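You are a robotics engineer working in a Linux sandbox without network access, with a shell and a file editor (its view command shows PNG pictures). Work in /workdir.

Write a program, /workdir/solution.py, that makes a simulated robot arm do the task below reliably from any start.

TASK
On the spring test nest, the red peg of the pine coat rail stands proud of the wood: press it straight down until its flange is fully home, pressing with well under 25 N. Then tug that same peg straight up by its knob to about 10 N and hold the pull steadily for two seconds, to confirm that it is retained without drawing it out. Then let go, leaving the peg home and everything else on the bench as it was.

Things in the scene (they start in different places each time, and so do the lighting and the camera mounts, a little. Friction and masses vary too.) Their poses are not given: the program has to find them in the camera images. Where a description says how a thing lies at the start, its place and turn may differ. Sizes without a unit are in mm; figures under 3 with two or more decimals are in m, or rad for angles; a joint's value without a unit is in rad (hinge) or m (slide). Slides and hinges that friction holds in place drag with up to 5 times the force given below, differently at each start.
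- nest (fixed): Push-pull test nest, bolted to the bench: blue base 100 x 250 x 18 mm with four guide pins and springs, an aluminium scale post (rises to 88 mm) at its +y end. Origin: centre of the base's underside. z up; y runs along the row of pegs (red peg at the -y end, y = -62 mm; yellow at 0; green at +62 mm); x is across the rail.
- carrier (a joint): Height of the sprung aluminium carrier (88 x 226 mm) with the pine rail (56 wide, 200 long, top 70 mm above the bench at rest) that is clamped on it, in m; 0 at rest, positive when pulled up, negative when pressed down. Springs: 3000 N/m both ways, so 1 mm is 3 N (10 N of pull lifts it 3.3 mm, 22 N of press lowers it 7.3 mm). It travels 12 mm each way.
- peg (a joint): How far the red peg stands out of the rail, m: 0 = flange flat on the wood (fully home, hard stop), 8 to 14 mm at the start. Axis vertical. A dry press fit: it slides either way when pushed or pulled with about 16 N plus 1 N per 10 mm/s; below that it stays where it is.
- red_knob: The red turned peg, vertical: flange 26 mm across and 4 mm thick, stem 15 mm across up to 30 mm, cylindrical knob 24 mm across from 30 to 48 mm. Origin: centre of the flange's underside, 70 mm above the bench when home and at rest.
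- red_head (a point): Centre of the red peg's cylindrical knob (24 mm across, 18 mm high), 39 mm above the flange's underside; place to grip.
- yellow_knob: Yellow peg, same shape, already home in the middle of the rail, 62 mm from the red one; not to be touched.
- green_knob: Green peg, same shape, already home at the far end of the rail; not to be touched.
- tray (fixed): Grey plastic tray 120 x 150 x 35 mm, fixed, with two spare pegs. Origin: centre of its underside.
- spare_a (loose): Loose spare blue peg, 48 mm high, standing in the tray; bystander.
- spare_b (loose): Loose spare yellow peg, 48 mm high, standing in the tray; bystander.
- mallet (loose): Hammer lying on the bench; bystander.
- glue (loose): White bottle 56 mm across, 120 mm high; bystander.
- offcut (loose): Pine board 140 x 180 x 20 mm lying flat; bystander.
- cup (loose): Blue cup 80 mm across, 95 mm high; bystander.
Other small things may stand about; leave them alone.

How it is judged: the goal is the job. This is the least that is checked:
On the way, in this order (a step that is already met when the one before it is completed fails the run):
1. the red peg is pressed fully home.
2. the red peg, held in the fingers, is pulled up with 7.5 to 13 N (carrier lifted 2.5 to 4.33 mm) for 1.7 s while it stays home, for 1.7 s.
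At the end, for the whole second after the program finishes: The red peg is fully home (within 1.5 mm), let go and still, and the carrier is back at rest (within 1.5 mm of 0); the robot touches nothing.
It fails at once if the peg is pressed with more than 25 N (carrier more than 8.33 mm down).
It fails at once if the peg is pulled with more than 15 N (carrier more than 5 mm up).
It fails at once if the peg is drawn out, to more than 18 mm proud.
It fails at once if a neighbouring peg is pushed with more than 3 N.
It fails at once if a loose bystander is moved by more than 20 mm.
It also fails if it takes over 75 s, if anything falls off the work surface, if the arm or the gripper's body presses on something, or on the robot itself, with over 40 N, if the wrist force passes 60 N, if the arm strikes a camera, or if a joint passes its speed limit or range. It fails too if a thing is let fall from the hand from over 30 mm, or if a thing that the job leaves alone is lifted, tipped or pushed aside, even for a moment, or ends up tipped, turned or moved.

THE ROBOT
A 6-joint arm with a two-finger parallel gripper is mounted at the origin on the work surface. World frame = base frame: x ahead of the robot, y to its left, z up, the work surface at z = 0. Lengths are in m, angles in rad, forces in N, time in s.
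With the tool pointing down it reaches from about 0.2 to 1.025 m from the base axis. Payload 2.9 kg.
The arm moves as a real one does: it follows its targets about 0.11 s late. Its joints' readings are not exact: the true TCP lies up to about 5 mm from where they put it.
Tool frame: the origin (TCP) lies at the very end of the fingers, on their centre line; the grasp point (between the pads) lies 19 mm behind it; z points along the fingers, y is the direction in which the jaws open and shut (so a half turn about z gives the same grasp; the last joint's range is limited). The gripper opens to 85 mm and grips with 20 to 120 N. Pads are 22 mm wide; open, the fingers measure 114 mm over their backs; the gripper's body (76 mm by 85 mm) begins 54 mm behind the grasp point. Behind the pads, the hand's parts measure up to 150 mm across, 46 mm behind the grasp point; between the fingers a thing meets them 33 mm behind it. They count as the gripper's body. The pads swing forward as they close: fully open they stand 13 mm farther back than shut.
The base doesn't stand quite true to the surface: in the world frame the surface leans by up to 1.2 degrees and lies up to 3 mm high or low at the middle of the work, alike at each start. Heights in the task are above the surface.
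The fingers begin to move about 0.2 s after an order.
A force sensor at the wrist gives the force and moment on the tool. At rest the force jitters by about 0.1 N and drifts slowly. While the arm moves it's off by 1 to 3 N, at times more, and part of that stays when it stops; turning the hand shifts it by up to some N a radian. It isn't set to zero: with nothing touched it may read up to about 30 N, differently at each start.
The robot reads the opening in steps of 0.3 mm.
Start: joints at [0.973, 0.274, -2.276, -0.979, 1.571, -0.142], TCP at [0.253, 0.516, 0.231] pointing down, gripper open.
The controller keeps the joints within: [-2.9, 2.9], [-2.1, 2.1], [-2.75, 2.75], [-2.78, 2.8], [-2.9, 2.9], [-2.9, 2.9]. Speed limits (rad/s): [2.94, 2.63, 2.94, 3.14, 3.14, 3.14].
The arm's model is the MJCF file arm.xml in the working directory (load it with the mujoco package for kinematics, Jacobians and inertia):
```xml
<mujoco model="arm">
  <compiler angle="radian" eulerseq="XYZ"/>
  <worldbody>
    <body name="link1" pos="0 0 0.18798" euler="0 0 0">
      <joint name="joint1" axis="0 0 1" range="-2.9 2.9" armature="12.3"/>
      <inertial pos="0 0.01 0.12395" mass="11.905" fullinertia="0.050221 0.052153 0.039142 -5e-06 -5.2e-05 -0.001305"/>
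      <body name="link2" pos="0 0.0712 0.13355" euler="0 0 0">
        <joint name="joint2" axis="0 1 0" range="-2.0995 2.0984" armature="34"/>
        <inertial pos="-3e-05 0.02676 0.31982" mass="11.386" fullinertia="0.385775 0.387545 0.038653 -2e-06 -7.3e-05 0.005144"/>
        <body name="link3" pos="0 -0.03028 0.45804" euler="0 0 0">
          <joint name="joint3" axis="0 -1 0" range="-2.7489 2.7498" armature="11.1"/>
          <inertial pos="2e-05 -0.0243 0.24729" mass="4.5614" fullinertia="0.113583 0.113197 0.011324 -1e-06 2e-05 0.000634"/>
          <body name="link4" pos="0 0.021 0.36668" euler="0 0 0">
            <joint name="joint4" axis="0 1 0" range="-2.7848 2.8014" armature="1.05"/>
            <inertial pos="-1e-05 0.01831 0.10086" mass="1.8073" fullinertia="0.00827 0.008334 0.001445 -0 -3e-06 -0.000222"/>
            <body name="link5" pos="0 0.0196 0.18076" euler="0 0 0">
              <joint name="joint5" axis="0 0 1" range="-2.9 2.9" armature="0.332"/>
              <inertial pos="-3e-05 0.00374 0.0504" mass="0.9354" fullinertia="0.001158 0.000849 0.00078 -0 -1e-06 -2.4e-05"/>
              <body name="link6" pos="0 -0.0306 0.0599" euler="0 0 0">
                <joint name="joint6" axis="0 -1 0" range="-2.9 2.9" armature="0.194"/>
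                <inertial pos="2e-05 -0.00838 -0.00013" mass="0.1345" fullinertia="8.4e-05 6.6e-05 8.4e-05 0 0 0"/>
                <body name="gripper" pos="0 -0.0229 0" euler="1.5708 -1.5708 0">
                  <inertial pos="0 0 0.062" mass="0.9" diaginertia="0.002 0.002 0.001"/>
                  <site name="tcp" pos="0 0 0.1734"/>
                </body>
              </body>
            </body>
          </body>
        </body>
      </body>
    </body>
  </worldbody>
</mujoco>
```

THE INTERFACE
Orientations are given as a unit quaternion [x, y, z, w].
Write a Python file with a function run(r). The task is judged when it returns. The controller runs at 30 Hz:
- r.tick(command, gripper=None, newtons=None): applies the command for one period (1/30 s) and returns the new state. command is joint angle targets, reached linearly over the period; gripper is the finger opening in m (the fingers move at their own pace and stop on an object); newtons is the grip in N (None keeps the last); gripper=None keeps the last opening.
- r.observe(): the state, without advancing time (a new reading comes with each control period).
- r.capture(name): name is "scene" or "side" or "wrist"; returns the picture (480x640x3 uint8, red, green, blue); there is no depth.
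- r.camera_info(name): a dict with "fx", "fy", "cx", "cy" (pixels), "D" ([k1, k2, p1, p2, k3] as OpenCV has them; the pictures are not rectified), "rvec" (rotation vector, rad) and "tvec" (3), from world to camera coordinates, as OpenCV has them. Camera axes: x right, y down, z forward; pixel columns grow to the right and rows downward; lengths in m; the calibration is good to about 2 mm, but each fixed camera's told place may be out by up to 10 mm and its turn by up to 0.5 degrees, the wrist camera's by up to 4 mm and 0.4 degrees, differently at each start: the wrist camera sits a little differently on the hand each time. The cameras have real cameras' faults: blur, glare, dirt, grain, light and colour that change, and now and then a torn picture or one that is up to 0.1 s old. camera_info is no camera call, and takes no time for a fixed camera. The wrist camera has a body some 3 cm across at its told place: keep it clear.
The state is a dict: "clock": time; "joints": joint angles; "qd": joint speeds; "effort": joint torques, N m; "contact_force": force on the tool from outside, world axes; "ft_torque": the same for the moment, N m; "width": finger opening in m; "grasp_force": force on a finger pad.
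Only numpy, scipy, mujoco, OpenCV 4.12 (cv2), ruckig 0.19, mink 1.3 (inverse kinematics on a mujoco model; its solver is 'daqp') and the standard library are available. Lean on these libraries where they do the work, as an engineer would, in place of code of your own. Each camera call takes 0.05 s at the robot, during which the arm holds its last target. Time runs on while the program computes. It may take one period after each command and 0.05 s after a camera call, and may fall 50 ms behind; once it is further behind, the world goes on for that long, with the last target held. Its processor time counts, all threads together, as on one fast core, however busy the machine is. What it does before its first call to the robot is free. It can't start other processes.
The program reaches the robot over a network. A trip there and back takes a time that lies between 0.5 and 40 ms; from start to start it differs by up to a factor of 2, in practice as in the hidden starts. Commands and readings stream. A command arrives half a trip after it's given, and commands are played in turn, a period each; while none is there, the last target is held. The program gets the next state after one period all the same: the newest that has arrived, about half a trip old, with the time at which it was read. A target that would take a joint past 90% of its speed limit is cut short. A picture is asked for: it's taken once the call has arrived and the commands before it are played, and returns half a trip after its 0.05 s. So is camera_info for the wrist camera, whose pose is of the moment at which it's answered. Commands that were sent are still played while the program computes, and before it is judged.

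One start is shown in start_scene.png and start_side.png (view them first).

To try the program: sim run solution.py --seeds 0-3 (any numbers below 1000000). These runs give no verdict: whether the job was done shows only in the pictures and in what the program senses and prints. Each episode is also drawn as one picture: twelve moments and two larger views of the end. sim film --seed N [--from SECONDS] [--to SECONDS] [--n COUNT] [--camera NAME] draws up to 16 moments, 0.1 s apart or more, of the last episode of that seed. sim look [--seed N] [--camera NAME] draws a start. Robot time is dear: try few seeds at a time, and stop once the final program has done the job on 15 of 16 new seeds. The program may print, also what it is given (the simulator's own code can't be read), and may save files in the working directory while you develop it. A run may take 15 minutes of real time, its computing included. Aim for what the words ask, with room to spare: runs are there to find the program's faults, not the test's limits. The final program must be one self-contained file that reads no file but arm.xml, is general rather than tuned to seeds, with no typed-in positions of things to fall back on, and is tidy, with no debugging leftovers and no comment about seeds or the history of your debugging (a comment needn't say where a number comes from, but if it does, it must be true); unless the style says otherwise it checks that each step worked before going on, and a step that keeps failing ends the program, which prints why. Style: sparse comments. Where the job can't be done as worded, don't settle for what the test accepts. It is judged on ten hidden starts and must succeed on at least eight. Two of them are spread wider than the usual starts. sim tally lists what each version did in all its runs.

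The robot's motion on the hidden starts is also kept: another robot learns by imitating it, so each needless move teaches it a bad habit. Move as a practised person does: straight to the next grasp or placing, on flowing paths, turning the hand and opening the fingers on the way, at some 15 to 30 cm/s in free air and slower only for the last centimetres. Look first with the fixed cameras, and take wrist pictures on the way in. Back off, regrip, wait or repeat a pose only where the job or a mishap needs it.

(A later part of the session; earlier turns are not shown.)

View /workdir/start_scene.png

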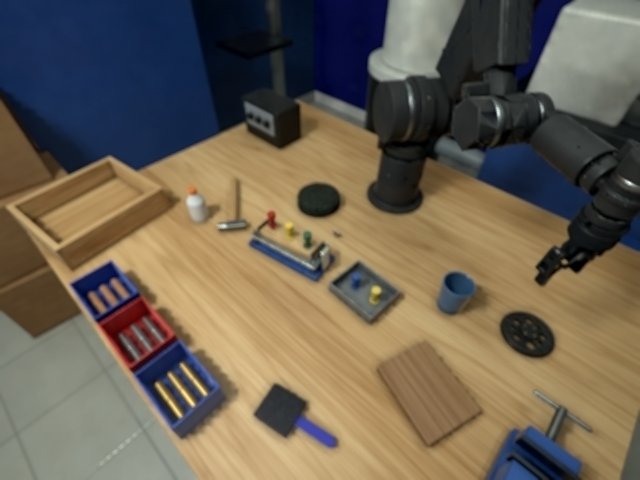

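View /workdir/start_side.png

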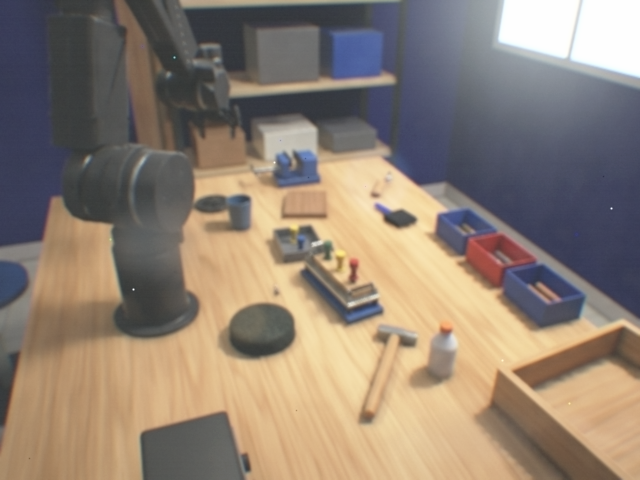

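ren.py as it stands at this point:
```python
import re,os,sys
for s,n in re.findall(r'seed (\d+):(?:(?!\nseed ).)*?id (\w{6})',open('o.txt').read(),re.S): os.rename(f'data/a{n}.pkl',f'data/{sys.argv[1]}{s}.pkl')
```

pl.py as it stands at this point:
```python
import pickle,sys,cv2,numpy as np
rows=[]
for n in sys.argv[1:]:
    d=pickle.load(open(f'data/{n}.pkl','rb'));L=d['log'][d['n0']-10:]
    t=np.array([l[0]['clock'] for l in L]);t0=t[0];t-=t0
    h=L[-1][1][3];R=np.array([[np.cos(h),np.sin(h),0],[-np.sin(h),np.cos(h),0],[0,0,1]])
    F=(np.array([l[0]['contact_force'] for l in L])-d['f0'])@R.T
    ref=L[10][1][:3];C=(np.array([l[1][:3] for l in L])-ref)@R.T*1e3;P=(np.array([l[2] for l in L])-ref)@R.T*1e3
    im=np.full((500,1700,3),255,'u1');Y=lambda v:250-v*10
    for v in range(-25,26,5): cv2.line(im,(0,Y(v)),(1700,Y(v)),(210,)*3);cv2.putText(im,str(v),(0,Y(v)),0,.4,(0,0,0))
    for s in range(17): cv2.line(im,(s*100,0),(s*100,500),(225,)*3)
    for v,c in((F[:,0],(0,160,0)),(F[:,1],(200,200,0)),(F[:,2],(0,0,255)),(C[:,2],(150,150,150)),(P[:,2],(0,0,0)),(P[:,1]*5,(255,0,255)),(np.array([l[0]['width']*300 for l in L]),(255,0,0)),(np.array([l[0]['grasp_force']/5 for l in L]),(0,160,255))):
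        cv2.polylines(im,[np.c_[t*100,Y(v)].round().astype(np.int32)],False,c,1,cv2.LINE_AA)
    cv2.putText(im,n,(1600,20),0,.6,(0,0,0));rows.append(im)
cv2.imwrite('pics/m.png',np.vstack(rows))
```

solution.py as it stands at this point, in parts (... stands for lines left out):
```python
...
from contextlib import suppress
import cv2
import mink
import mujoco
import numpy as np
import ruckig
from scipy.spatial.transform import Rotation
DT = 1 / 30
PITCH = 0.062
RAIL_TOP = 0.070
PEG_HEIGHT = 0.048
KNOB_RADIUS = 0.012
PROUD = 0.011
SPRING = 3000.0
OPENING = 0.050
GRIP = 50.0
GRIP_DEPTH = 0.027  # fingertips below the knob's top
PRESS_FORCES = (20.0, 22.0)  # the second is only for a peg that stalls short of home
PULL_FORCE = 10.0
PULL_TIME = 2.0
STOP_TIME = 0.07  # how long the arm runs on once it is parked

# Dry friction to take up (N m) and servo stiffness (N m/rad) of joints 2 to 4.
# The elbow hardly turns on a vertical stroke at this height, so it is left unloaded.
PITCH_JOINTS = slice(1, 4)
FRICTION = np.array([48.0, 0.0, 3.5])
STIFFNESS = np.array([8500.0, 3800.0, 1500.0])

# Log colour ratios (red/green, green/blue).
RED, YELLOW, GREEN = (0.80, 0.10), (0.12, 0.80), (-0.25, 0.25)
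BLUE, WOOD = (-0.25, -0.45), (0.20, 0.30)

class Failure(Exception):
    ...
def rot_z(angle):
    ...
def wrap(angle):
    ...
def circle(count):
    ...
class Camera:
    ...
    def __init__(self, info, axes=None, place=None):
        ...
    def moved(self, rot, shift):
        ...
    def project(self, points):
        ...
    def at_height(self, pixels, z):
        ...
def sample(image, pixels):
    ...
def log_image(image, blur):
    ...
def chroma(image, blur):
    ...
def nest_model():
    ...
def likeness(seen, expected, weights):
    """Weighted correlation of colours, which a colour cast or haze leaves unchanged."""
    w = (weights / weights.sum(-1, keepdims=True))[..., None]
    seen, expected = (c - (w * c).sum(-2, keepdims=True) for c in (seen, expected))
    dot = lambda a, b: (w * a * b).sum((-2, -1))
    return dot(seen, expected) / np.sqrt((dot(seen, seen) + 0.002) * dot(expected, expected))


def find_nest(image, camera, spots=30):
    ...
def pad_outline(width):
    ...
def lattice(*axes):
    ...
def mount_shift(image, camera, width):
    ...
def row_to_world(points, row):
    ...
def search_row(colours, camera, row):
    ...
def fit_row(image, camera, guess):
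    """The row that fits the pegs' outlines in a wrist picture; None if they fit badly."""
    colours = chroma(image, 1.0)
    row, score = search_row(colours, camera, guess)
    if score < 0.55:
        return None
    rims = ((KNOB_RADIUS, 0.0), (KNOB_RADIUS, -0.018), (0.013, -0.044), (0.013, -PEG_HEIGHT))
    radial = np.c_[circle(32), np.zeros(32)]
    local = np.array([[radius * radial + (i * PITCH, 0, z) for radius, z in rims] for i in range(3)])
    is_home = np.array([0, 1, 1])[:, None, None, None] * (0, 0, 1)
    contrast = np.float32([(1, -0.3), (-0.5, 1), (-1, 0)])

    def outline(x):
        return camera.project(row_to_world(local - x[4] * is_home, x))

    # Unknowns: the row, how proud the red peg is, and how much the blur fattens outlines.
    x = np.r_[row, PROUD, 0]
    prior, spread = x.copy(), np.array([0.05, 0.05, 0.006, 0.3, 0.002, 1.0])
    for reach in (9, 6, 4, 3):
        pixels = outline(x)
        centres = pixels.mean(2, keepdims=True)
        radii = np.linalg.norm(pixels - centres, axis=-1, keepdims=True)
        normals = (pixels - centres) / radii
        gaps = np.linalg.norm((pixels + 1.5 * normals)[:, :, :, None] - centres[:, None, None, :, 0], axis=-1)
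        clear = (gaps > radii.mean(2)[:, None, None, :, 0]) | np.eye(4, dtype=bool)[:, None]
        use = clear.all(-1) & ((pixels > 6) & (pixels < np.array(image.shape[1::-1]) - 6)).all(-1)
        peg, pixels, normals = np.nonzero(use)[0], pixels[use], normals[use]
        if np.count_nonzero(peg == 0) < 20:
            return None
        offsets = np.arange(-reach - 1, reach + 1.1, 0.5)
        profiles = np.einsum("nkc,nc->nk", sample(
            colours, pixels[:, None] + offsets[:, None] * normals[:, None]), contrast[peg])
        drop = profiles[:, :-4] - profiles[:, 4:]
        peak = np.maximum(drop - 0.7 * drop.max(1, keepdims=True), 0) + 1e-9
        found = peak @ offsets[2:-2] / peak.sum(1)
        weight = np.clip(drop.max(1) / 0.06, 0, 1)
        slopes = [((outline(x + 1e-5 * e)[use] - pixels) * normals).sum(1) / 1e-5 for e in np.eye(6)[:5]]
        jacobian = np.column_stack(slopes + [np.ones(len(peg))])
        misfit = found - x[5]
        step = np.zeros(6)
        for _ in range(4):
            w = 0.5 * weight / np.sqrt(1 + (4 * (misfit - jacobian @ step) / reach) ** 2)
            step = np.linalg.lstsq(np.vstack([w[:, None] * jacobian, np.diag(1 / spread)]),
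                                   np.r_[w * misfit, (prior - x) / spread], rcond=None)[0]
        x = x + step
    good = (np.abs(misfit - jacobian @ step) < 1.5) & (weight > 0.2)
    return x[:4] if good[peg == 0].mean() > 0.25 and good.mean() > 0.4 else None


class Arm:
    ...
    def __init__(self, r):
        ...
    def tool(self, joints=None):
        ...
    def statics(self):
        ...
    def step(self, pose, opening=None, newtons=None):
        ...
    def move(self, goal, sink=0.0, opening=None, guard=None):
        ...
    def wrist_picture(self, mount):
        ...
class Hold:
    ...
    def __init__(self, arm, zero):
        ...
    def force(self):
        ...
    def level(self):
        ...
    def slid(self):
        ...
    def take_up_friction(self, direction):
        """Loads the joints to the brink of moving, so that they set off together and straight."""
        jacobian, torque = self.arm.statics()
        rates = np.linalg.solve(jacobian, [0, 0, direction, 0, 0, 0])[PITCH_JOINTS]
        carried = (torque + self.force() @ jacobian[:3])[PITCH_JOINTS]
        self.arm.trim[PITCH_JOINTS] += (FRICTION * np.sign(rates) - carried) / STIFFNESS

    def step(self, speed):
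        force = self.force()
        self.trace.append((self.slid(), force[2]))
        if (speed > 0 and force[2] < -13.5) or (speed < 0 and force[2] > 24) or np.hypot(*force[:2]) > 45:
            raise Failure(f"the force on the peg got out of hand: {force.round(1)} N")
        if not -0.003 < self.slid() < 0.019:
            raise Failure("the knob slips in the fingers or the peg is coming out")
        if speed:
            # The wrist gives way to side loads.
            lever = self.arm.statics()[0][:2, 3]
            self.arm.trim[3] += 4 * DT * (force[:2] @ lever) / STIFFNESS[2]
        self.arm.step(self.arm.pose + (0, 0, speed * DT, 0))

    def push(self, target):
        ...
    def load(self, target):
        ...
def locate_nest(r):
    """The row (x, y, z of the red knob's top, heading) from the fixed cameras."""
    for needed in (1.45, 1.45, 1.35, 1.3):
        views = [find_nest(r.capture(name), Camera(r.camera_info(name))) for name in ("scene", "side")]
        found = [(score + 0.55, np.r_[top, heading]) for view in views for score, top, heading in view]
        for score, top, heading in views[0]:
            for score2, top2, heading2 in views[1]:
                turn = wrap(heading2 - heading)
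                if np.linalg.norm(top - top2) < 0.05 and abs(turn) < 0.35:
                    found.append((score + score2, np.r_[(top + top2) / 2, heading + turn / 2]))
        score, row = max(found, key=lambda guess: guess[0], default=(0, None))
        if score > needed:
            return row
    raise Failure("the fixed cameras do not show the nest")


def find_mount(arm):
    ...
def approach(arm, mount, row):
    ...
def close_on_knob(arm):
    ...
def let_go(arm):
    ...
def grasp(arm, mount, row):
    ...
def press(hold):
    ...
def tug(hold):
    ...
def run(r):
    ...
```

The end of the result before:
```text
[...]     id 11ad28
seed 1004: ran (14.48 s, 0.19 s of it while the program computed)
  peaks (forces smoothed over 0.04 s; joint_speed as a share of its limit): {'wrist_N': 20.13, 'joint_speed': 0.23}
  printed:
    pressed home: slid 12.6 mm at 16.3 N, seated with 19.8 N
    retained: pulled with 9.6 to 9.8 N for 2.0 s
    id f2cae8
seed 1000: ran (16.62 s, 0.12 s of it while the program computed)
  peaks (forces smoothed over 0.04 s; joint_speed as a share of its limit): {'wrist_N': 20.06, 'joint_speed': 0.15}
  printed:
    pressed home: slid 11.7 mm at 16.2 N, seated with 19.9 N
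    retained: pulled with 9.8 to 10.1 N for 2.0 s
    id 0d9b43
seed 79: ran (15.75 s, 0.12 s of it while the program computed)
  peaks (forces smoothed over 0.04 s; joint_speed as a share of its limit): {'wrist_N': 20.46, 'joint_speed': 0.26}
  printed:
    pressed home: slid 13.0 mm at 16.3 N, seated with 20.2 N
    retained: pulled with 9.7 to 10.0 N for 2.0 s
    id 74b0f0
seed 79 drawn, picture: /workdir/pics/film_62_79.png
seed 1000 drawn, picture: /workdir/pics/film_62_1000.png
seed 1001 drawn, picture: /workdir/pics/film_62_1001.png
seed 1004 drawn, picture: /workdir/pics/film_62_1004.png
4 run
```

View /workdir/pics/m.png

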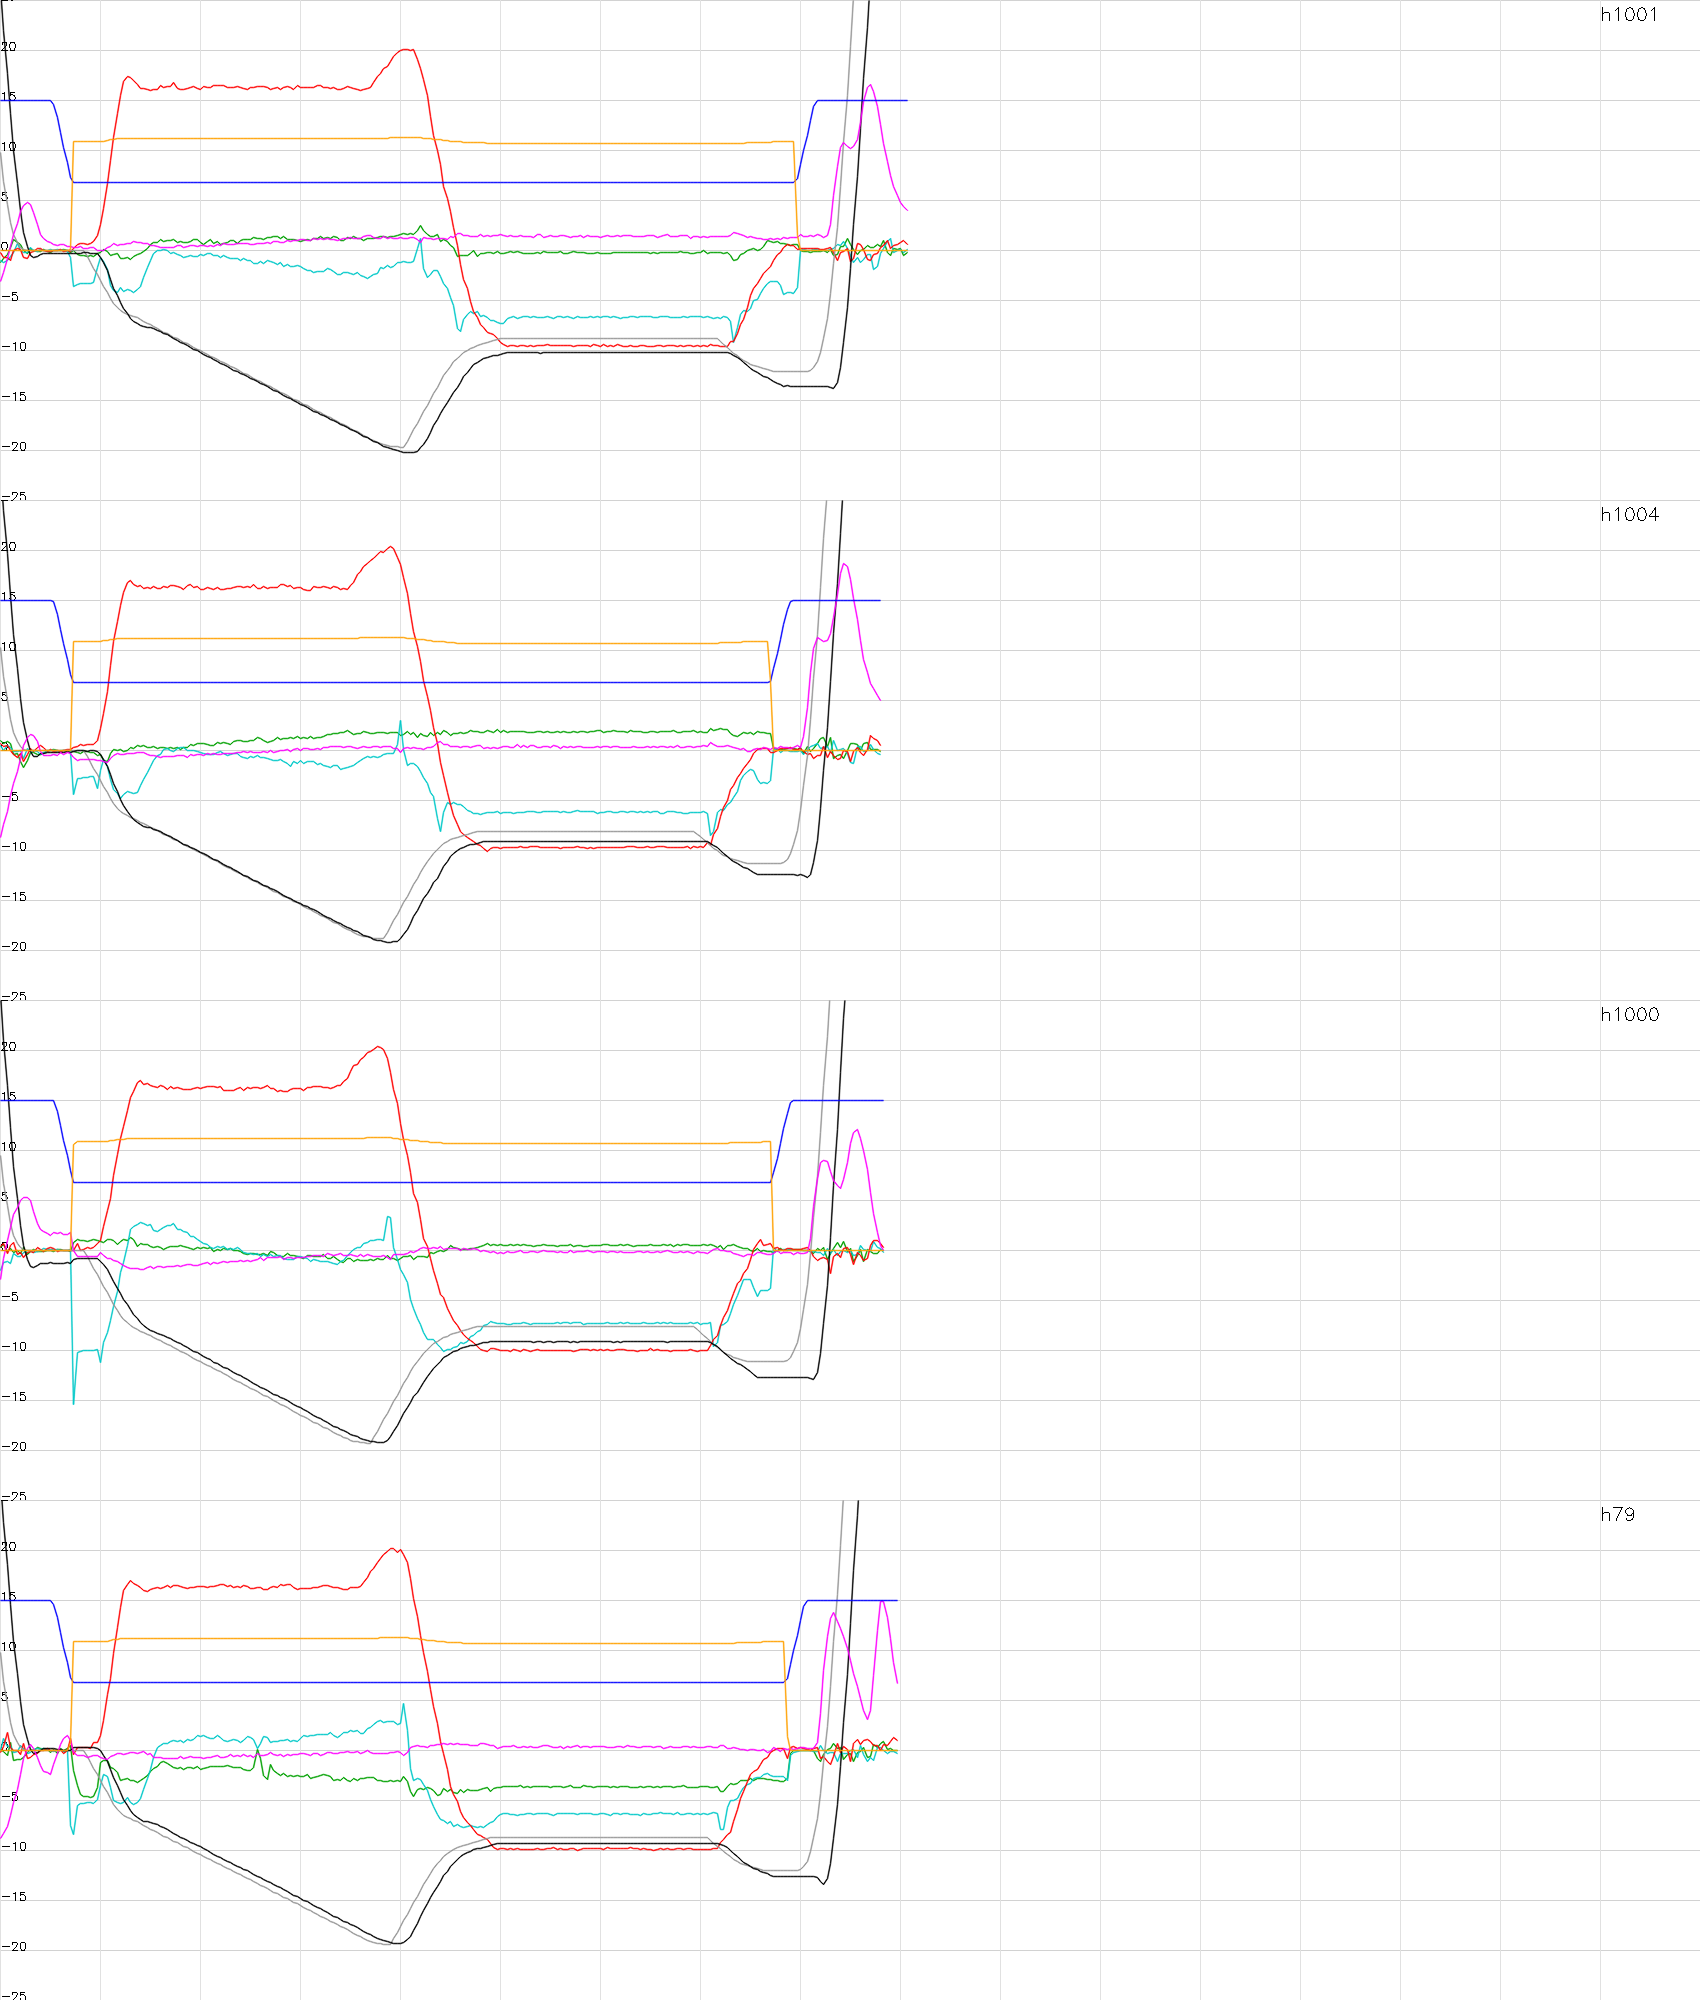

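```bash
cd /workdir; sed 's/+= 4 \* DT/+= (4 if speed < 0 else 9) * DT/; s/48.0, 0.0, 3.5/48.0, 0.0, 1.5/' solution.py | cat - dbg.py > probe.py; sim run probe.py --seeds 1001,1004,78 | tee o.txt | grep -v -e mount -e fit; python ren.py i; python pl.py i1001 i1004 i78
```

View /workdir/pics/m.png

```text
seed 1001: ran (14.52 s, 0.11 s of it while the program computed)
  peaks (forces smoothed over 0.04 s; joint_speed as a share of its limit): {'wrist_N': 20.07, 'joint_speed': 0.25}
  printed:
    pressed home: slid 13.5 mm at 16.3 N, seated with 20.0 N
    retained: pulled with 10.1 to 10.4 N for 2.0 s
    id 1dd004
seed 1004: ran (14.38 s, 0.19 s of it while the program computed)
  peaks (forces smoothed over 0.04 s; joint_speed as a share of its limit): {'wrist_N': 20.14, 'joint_speed': 0.23}
  printed:
    pressed home: slid 12.6 mm at 16.3 N, seated with 20.0 N
    retained: pulled with 10.2 to 10.4 N for 2.0 s
    id 9f2d2b
seed 78: ran (15.12 s, 0.17 s of it while the program computed)
  peaks (forces smoothed over 0.04 s; joint_speed as a share of its limit): {'wrist_N': 19.71, 'joint_speed': 0.23}
  printed:
    pressed home: slid 8.7 mm at 16.3 N, seated with 19.8 N
    retained: pulled with 10.0 to 10.2 N for 2.0 s
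    id 03c99d
seed 78 drawn, picture: /workdir/pics/film_65_78.png
seed 1001 drawn, picture: /workdir/pics/film_65_1001.png
seed 1004 drawn, picture: /workdir/pics/film_65_1004.png
3 run
```

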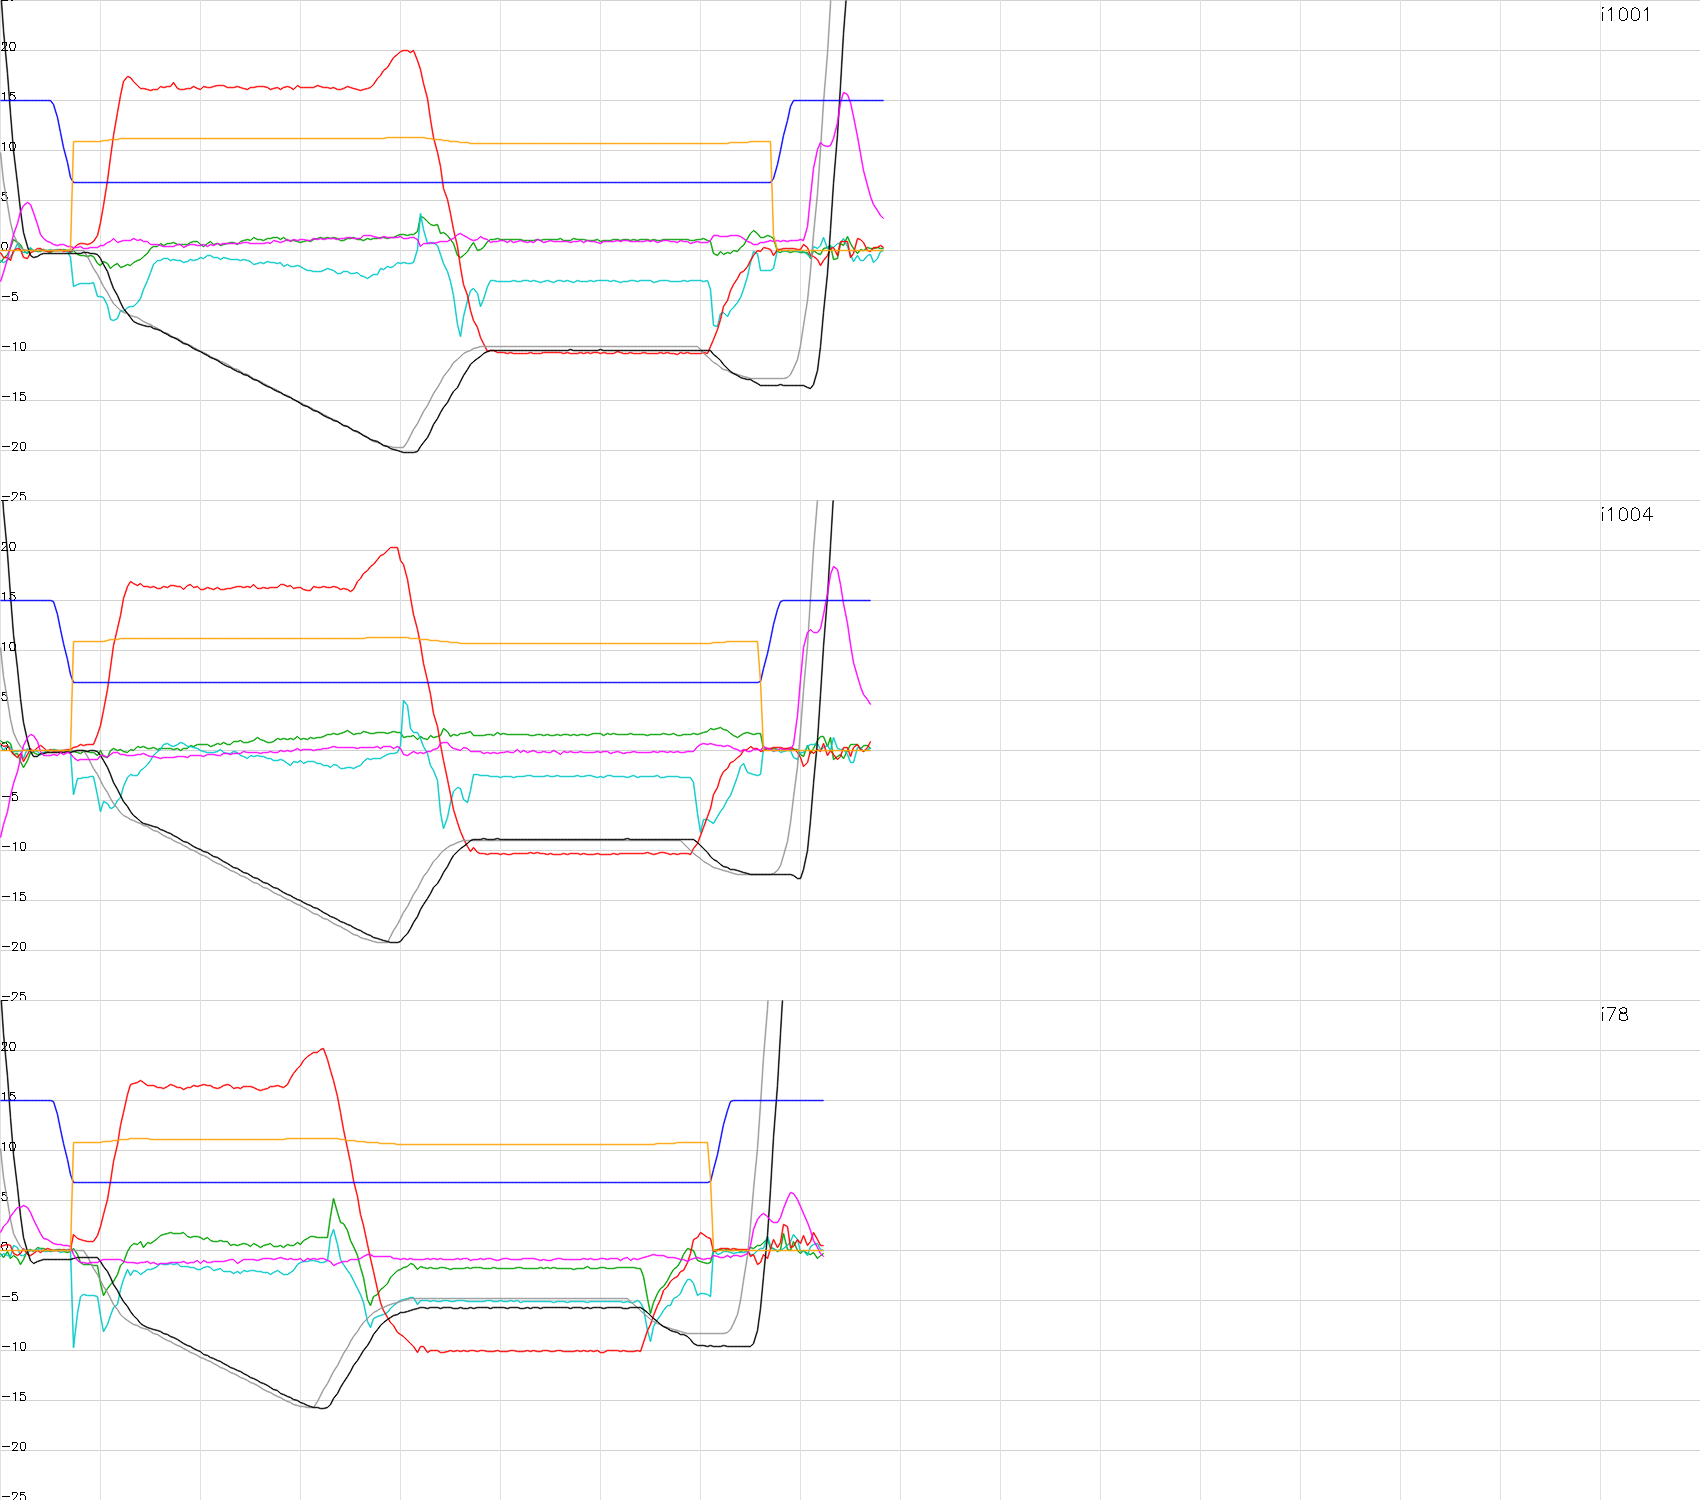

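```bash
cd /workdir; python - <<'E'
s=open('solution.py').read()
s=s.replace("48.0, 0.0, 3.5","48.0, 0.0, 1.5")
s=s.replace("""            # The wrist gives way to side loads.
""","""            # The wrist gives way to side loads, faster on the short upward stroke.
            rate = 8.0 if speed > 0 else 4.0
""").replace("+= 4 * DT","+= rate * DT")
s=s.replace("# Dry friction to take up (N m) and servo stiffness (N m/rad) of joints 2 to 4.","# Friction torque to take up before a stroke (N m) and servo stiffness (N m/rad) of joints 2 to 4.")
s=s.replace('"""Loads the joints to the brink of moving, so that they set off together and straight."""','"""Preloads the joints against their friction, so that they set off together and straight."""')
s=s.replace("how much the blur fattens outlines","how far blur shifts all outlines outward")
s=s.replace("which a colour cast or haze leaves unchanged","which a colour cast or haze changes little")
s=s.replace('''    dot = lambda a, b: (w * a * b).sum((-2, -1))
''','''
    def dot(a, b):
        return (w * a * b).sum((-2, -1))

''')
s=s.replace('''        found = [(score + 0.55''','''        # Two views that agree add their scores; a lone view has to be very good.
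        found = [(score + 0.55''')
open('solution.py','w').write(s)
E
sim run solution.py --seeds 2000-2007 | grep -v -e printed
```

```text
seed 2000: ran (15.28 s, 0.12 s of it while the program computed)
  peaks (forces smoothed over 0.04 s; joint_speed as a share of its limit): {'wrist_N': 21.33, 'joint_speed': 0.21}
    pressed home: slid 8.4 mm at 16.1 N, seated with 20.1 N
    retained: pulled with 9.5 to 9.7 N for 2.0 s
seed 2001: ran (15.76 s, 0.11 s of it while the program computed)
  peaks (forces smoothed over 0.04 s; joint_speed as a share of its limit): {'wrist_N': 19.98, 'joint_speed': 0.21}
    pressed home: slid 12.3 mm at 16.2 N, seated with 20.1 N
    retained: pulled with 9.8 to 10.0 N for 2.0 s
seed 2002: ran (16.24 s, 0.17 s of it while the program computed)
  peaks (forces smoothed over 0.04 s; joint_speed as a share of its limit): {'wrist_N': 19.86, 'joint_speed': 0.14}
    pressed home: slid 11.7 mm at 16.2 N, seated with 19.8 N
    retained: pulled with 11.0 to 11.3 N for 2.0 s
seed 2003: ran (15.76 s, 0.12 s of it while the program computed)
  peaks (forces smoothed over 0.04 s; joint_speed as a share of its limit): {'wrist_N': 20.56, 'joint_speed': 0.21}
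    pressed home: slid 10.5 mm at 16.3 N, seated with 19.6 N
    retained: pulled with 9.6 to 9.8 N for 2.0 s
seed 2004: ran (14.88 s, 0.14 s of it while the program computed)
  peaks (forces smoothed over 0.04 s; joint_speed as a share of its limit): {'wrist_N': 20.82, 'joint_speed': 0.3}
    pressed home: slid 13.9 mm at 16.2 N, seated with 20.1 N
    retained: pulled with 9.6 to 9.9 N for 2.0 s
seed 2005: ran (14.78 s, 0.05 s of it while the program computed)
  peaks (forces smoothed over 0.04 s; joint_speed as a share of its limit): {'wrist_N': 20.31, 'joint_speed': 0.18}
    pressed home: slid 13.8 mm at 16.3 N, seated with 20.1 N
    retained: pulled with 10.0 to 10.3 N for 2.0 s
seed 2006: ran (13.88 s, 0.14 s of it while the program computed)
  peaks (forces smoothed over 0.04 s; joint_speed as a share of its limit): {'wrist_N': 20.69, 'joint_speed': 0.25}
    pressed home: slid 11.7 mm at 16.1 N, seated with 20.1 N
    retained: pulled with 9.5 to 9.7 N for 2.0 s
seed 2007: ran (15.83 s, 0.14 s of it while the program computed)
  peaks (forces smoothed over 0.04 s; joint_speed as a share of its limit): {'wrist_N': 21.18, 'joint_speed': 0.17}
    pressed home: slid 10.4 mm at 16.3 N, seated with 20.2 N
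    retained: pulled with 9.4 to 9.7 N for 2.0 s
seed 2000 drawn, picture: /workdir/pics/film_73_2000.png
seed 2001 drawn, picture: /workdir/pics/film_73_2001.png
seed 2002 drawn, picture: /workdir/pics/film_73_2002.png
seed 2003 drawn, picture: /workdir/pics/film_73_2003.png
seed 2004 drawn, picture: /workdir/pics/film_73_2004.png
seed 2005 drawn, picture: /workdir/pics/film_73_2005.png
seed 2006 drawn, picture: /workdir/pics/film_73_2006.png
seed 2007 drawn, picture: /workdir/pics/film_73_2007.png
8 run
```

```bash
cd /workdir; sim run solution.py --seeds 2008-2015 | grep -v -e printed -e drawn; python - <<'E'
import cv2,glob,numpy as np
f=[glob.glob(f'pics/film_*_{s}.png')[-1] for s in range(2000,2016)]
im=[cv2.resize(cv2.imread(x)[675:,600:],(480,360)) for x in f]
cv2.imwrite('pics/m.png',np.vstack([np.hstack(im[i:i+4]) for i in range(0,16,4)]))
im=[np.hstack([cv2.imread(x)[:225,:300],cv2.imread(x)[450:675,900:]]) for x in f]
cv2.imwrite('pics/m2.png',np.vstack([np.hstack(im[i:i+3]+[im[0]*0]*(3-len(im[i:i+3]))) for i in range(0,16,3)]))
E
sim tally solution.py | tail -8
```

View /workdir/pics/m.png

View /workdir/pics/m2.png

```text
seed 2008: ran (14.88 s, 0.16 s of it while the program computed)
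  peaks (forces smoothed over 0.04 s; joint_speed as a share of its limit): {'wrist_N': 19.95, 'joint_speed': 0.2}
    pressed home: slid 10.5 mm at 16.3 N, seated with 19.9 N
    retained: pulled with 9.4 to 10.0 N for 2.0 s
seed 2009: ran (14.86 s, 0.18 s of it while the program computed)
  peaks (forces smoothed over 0.04 s; joint_speed as a share of its limit): {'wrist_N': 19.67, 'joint_speed': 0.2}
    pressed home: slid 8.6 mm at 16.4 N, seated with 19.9 N
    retained: pulled with 10.1 to 10.3 N for 2.0 s
seed 2010: ran (14.33 s, 0.14 s of it while the program computed)
  peaks (forces smoothed over 0.04 s; joint_speed as a share of its limit): {'wrist_N': 20.22, 'joint_speed': 0.18}
    pressed home: slid 10.3 mm at 16.3 N, seated with 20.2 N
    retained: pulled with 10.4 to 10.9 N for 2.0 s
seed 2011: ran (16.54 s, 0.12 s of it while the program computed)
  peaks (forces smoothed over 0.04 s; joint_speed as a share of its limit): {'wrist_N': 20.02, 'joint_speed': 0.14}
    pressed home: slid 13.2 mm at 16.3 N, seated with 20.2 N
    retained: pulled with 9.8 to 10.1 N for 2.0 s
seed 2012: ran (13.47 s, 0.05 s of it while the program computed)
  peaks (forces smoothed over 0.04 s; joint_speed as a share of its limit): {'wrist_N': 20.73, 'joint_speed': 0.23}
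    pressed home: slid 8.9 mm at 16.1 N, seated with 20.2 N
    retained: pulled with 9.9 to 10.2 N for 2.0 s
seed 2013: ran (15.93 s, 0.05 s of it while the program computed)
  peaks (forces smoothed over 0.04 s; joint_speed as a share of its limit): {'wrist_N': 20.6, 'joint_speed': 0.19}
    pressed home: slid 13.4 mm at 16.3 N, seated with 20.0 N
    retained: pulled with 10.4 to 10.6 N for 2.0 s
seed 2014: ran (14.53 s, 0.17 s of it while the program computed)
  peaks (forces smoothed over 0.04 s; joint_speed as a share of its limit): {'wrist_N': 20.82, 'joint_speed': 0.27}
    pressed home: slid 12.8 mm at 16.1 N, seated with 20.1 N
    retained: pulled with 9.7 to 10.0 N for 2.0 s
seed 2015: ran (15.03 s, 0.14 s of it while the program computed)
  peaks (forces smoothed over 0.04 s; joint_speed as a share of its limit): {'wrist_N': 19.89, 'joint_speed': 0.27}
    pressed home: slid 10.8 mm at 16.3 N, seated with 20.1 N
    retained: pulled with 9.4 to 9.7 N for 2.0 s
8 run
version 5, probe.py: 3 runs, on seeds 0-2; peak wrist force 20 N, highest fall 0 mm, largest shift of a thing to be left alone 0 mm
version 6, probe.py: 3 runs, on seeds 3-5; peak wrist force 20 N, highest fall 0 mm, largest shift of a thing to be left alone 0 mm
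version 7, probe.py: 8 runs, on seeds 8,28,47,65,67-68,78-79; peak wrist force 21 N, highest fall 0 mm, largest shift of a thing to be left alone 0 mm
version 8, solution.py: 9 runs, on seeds 28,1000-1007; peak wrist force 20 N, highest fall 0 mm, largest shift of a thing to be left alone 0 mm
version 9, probe.py: 2 runs, on seeds 1001,1004; peak wrist force 20 N, highest fall 0 mm, largest shift of a thing to be left alone 0 mm
version 10, probe.py: 4 runs, on seeds 79,1000-1001,1004; peak wrist force 20 N, highest fall 0 mm, largest shift of a thing to be left alone 0 mm
version 11, probe.py: 3 runs, on seeds 78,1001,1004; peak wrist force 20 N, highest fall 0 mm, largest shift of a thing to be left alone 0 mm
version 12, solution.py as it stands: 16 runs, on seeds 2000-2015; peak wrist force 21 N, highest fall 0 mm, largest shift of a thing to be left alone 0 mm
```

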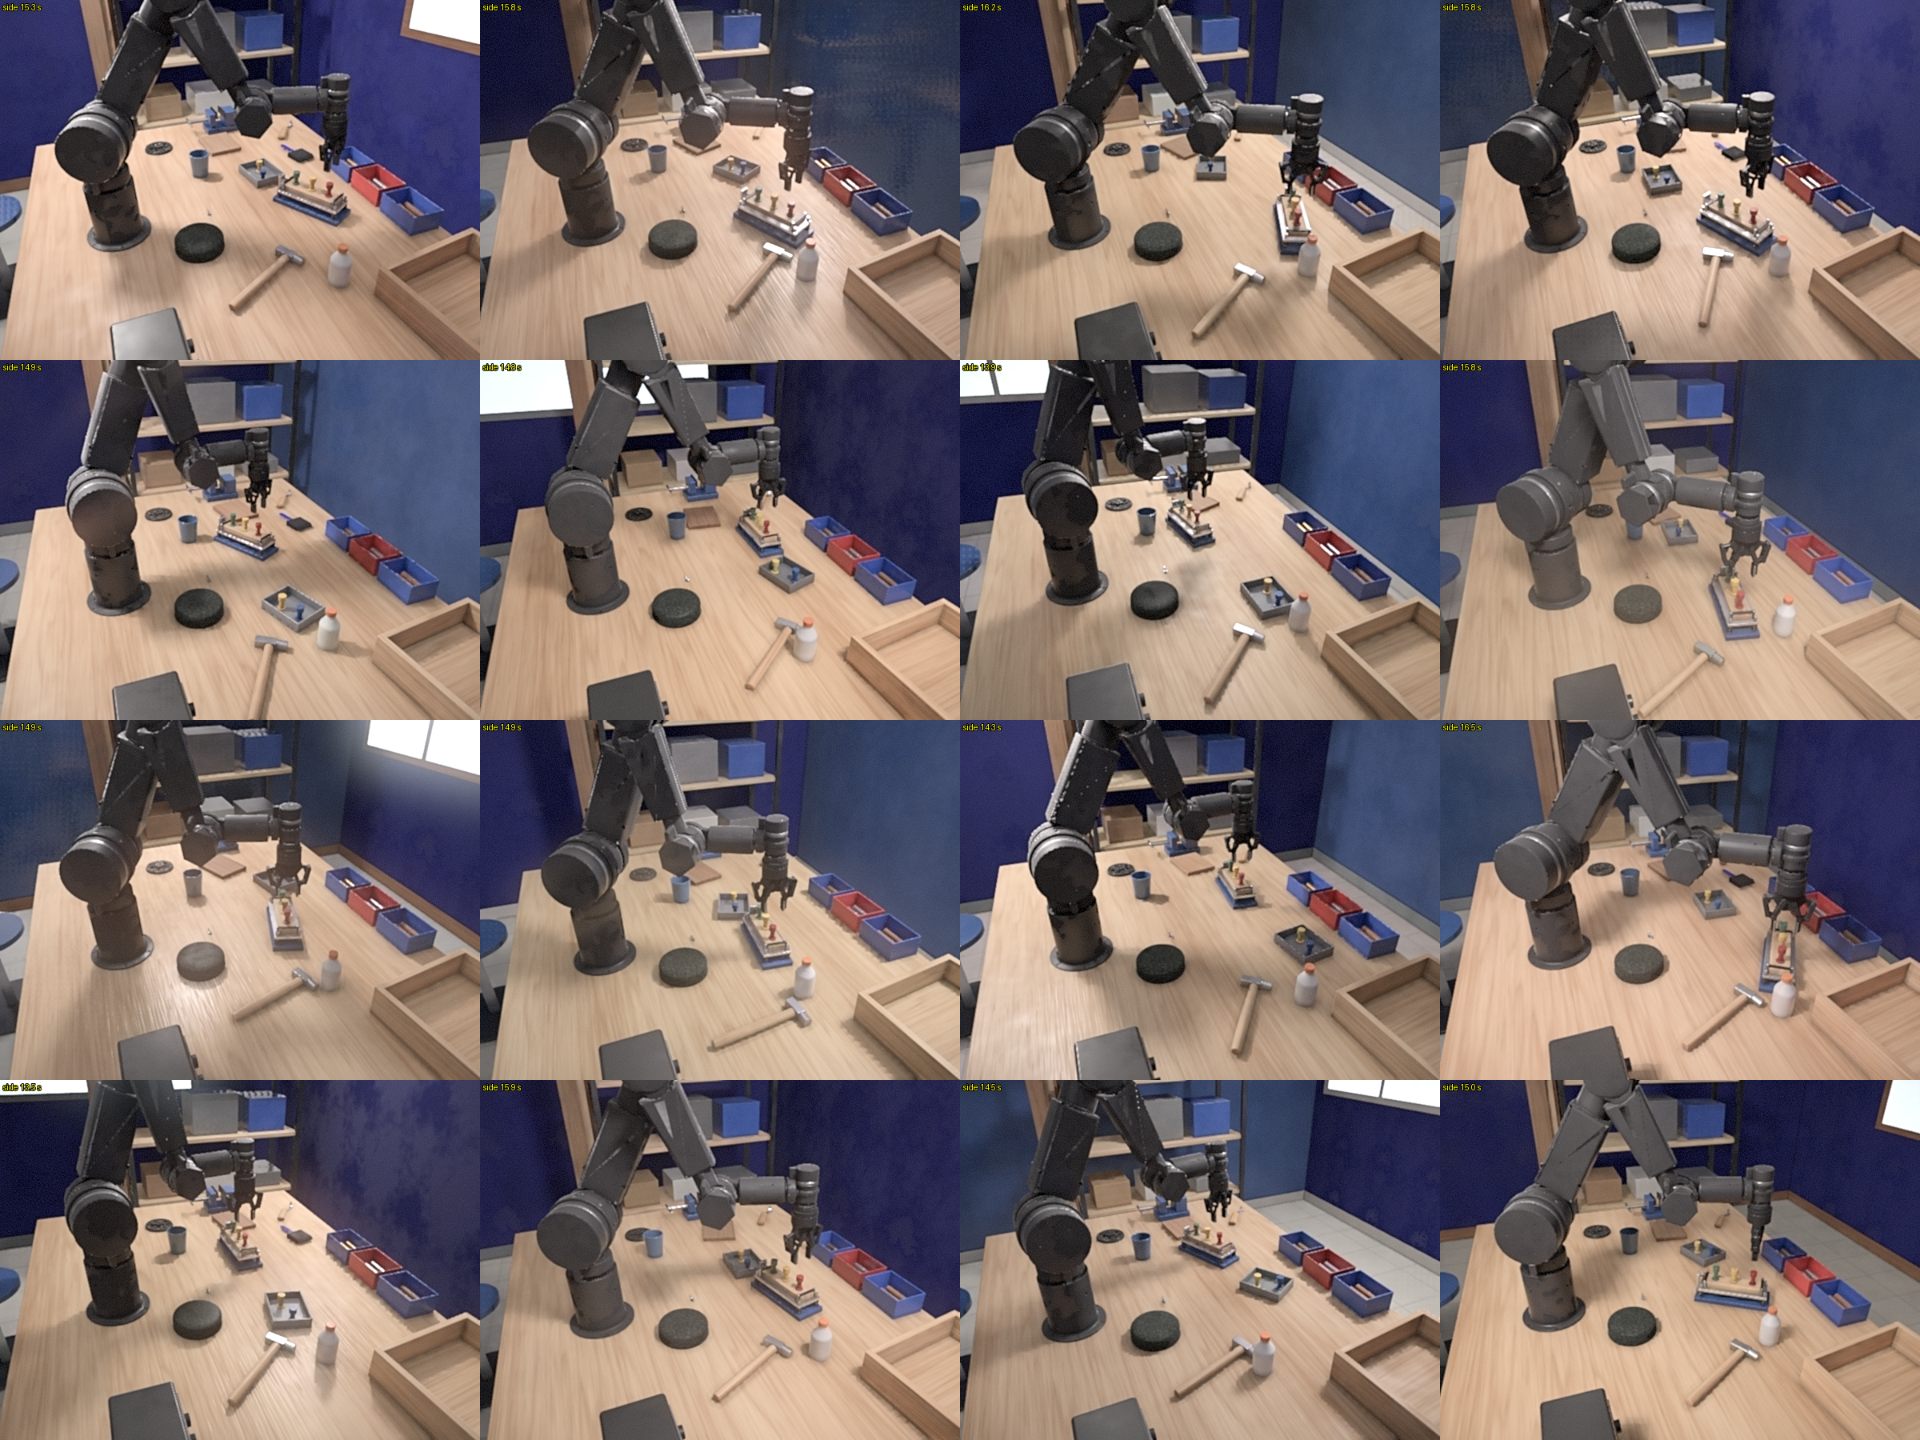

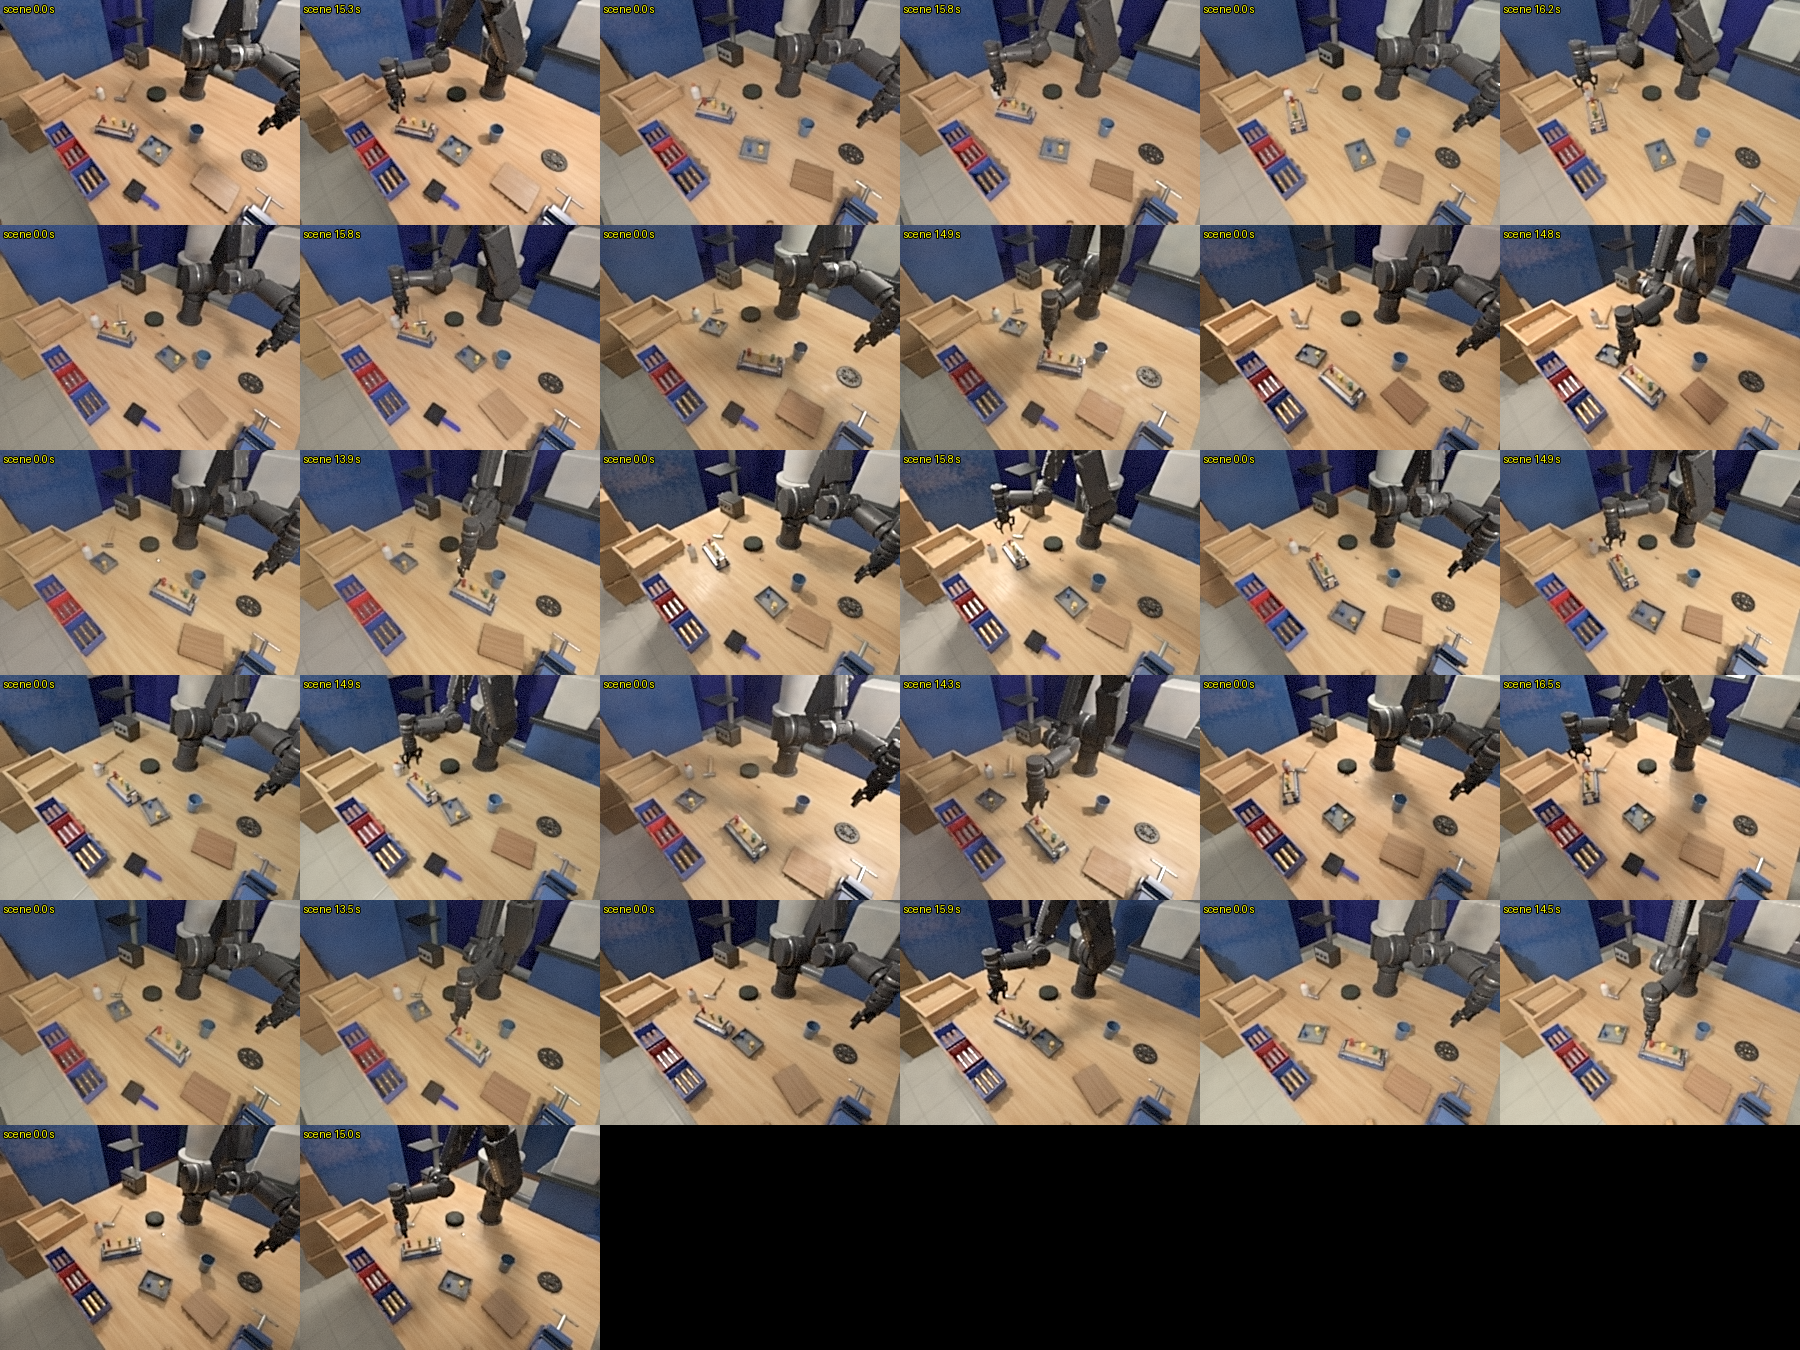

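```bash
cd /workdir; python - <<'E'
from solution import *
class R:
    def __init__(s): s.q=np.array([0.973,0.274,-2.276,-0.979,1.571,-0.142]);s.Q=[]
    def observe(s): return dict(joints=s.q,contact_force=np.zeros(3))
    def tick(s,q,*a): s.q=q.copy();s.Q.append(s.q);return s.observe()
for row in ([.40,0,.129,1.6],[.36,-.1,.129,1.6],[.45,-.4,.129,2.4],[.75,.2,.129,.6],[.5,-.2,.129,-1.5]):
    r=R();a=Arm(r);row=np.array(row)
    for h,v in((.075,.07),(.028,.07),(-.027,0)): a.move(row+(0,0,h,0),v)
    rot,p=a.tool();Q=np.array(r.Q)
    print(row,'err mm',((p-row[:3])*1e3+(0,0,27)).round(1),'lean',np.degrees(np.arccos(-rot[2,2])).round(1),'max|q|',abs(Q).max(0).round(2),'qd',abs(np.diff(Q,axis=0)*30).max().round(2))
E
mkdir -p /tmp/dev; mv data o.txt $(ls *.py | grep -v '^solution.py$') /tmp/dev/; rm -rf __pycache__; ls; sim tally solution.py | tail -1
```

```text
[0.4   0.    0.129 1.6  ] err mm [0.2 0.  0. ] lean 9.7 max|q| [0.97 0.46 2.71 1.43 1.57 1.8 ] qd 0.67
[ 0.36  -0.1    0.129  1.6  ] err mm [ 0.3 -0.1  0.1] lean 14.4 max|q| [0.97 0.38 2.71 1.27 1.57 2.08] qd 0.64
[ 0.45  -0.4    0.129  2.4  ] err mm [0. 0. 0.] lean 1.4 max|q| [0.97 0.65 2.28 1.35 1.57 2.86] qd 0.68
[0.75  0.2   0.129 0.6  ] err mm [-0.  0.  0.] lean 0.0 max|q| [0.97 0.81 2.28 1.   1.57 0.44] qd 0.36
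[ 0.5   -0.2    0.129 -1.5  ] err mm [ 0.  0. -0.] lean nan max|q| [0.97 0.62 2.45 1.5  1.57 0.97] qd 0.51
arm.xml
pics
solution.py
start_scene.png
start_side.png
version 12, solution.py as it stands: 16 runs, on seeds 2000-2015; peak wrist force 21 N, highest fall 0 mm, largest shift of a thing to be left alone 0 mm
<stdin>:10: RuntimeWarning: invalid value encountered in arccos
```

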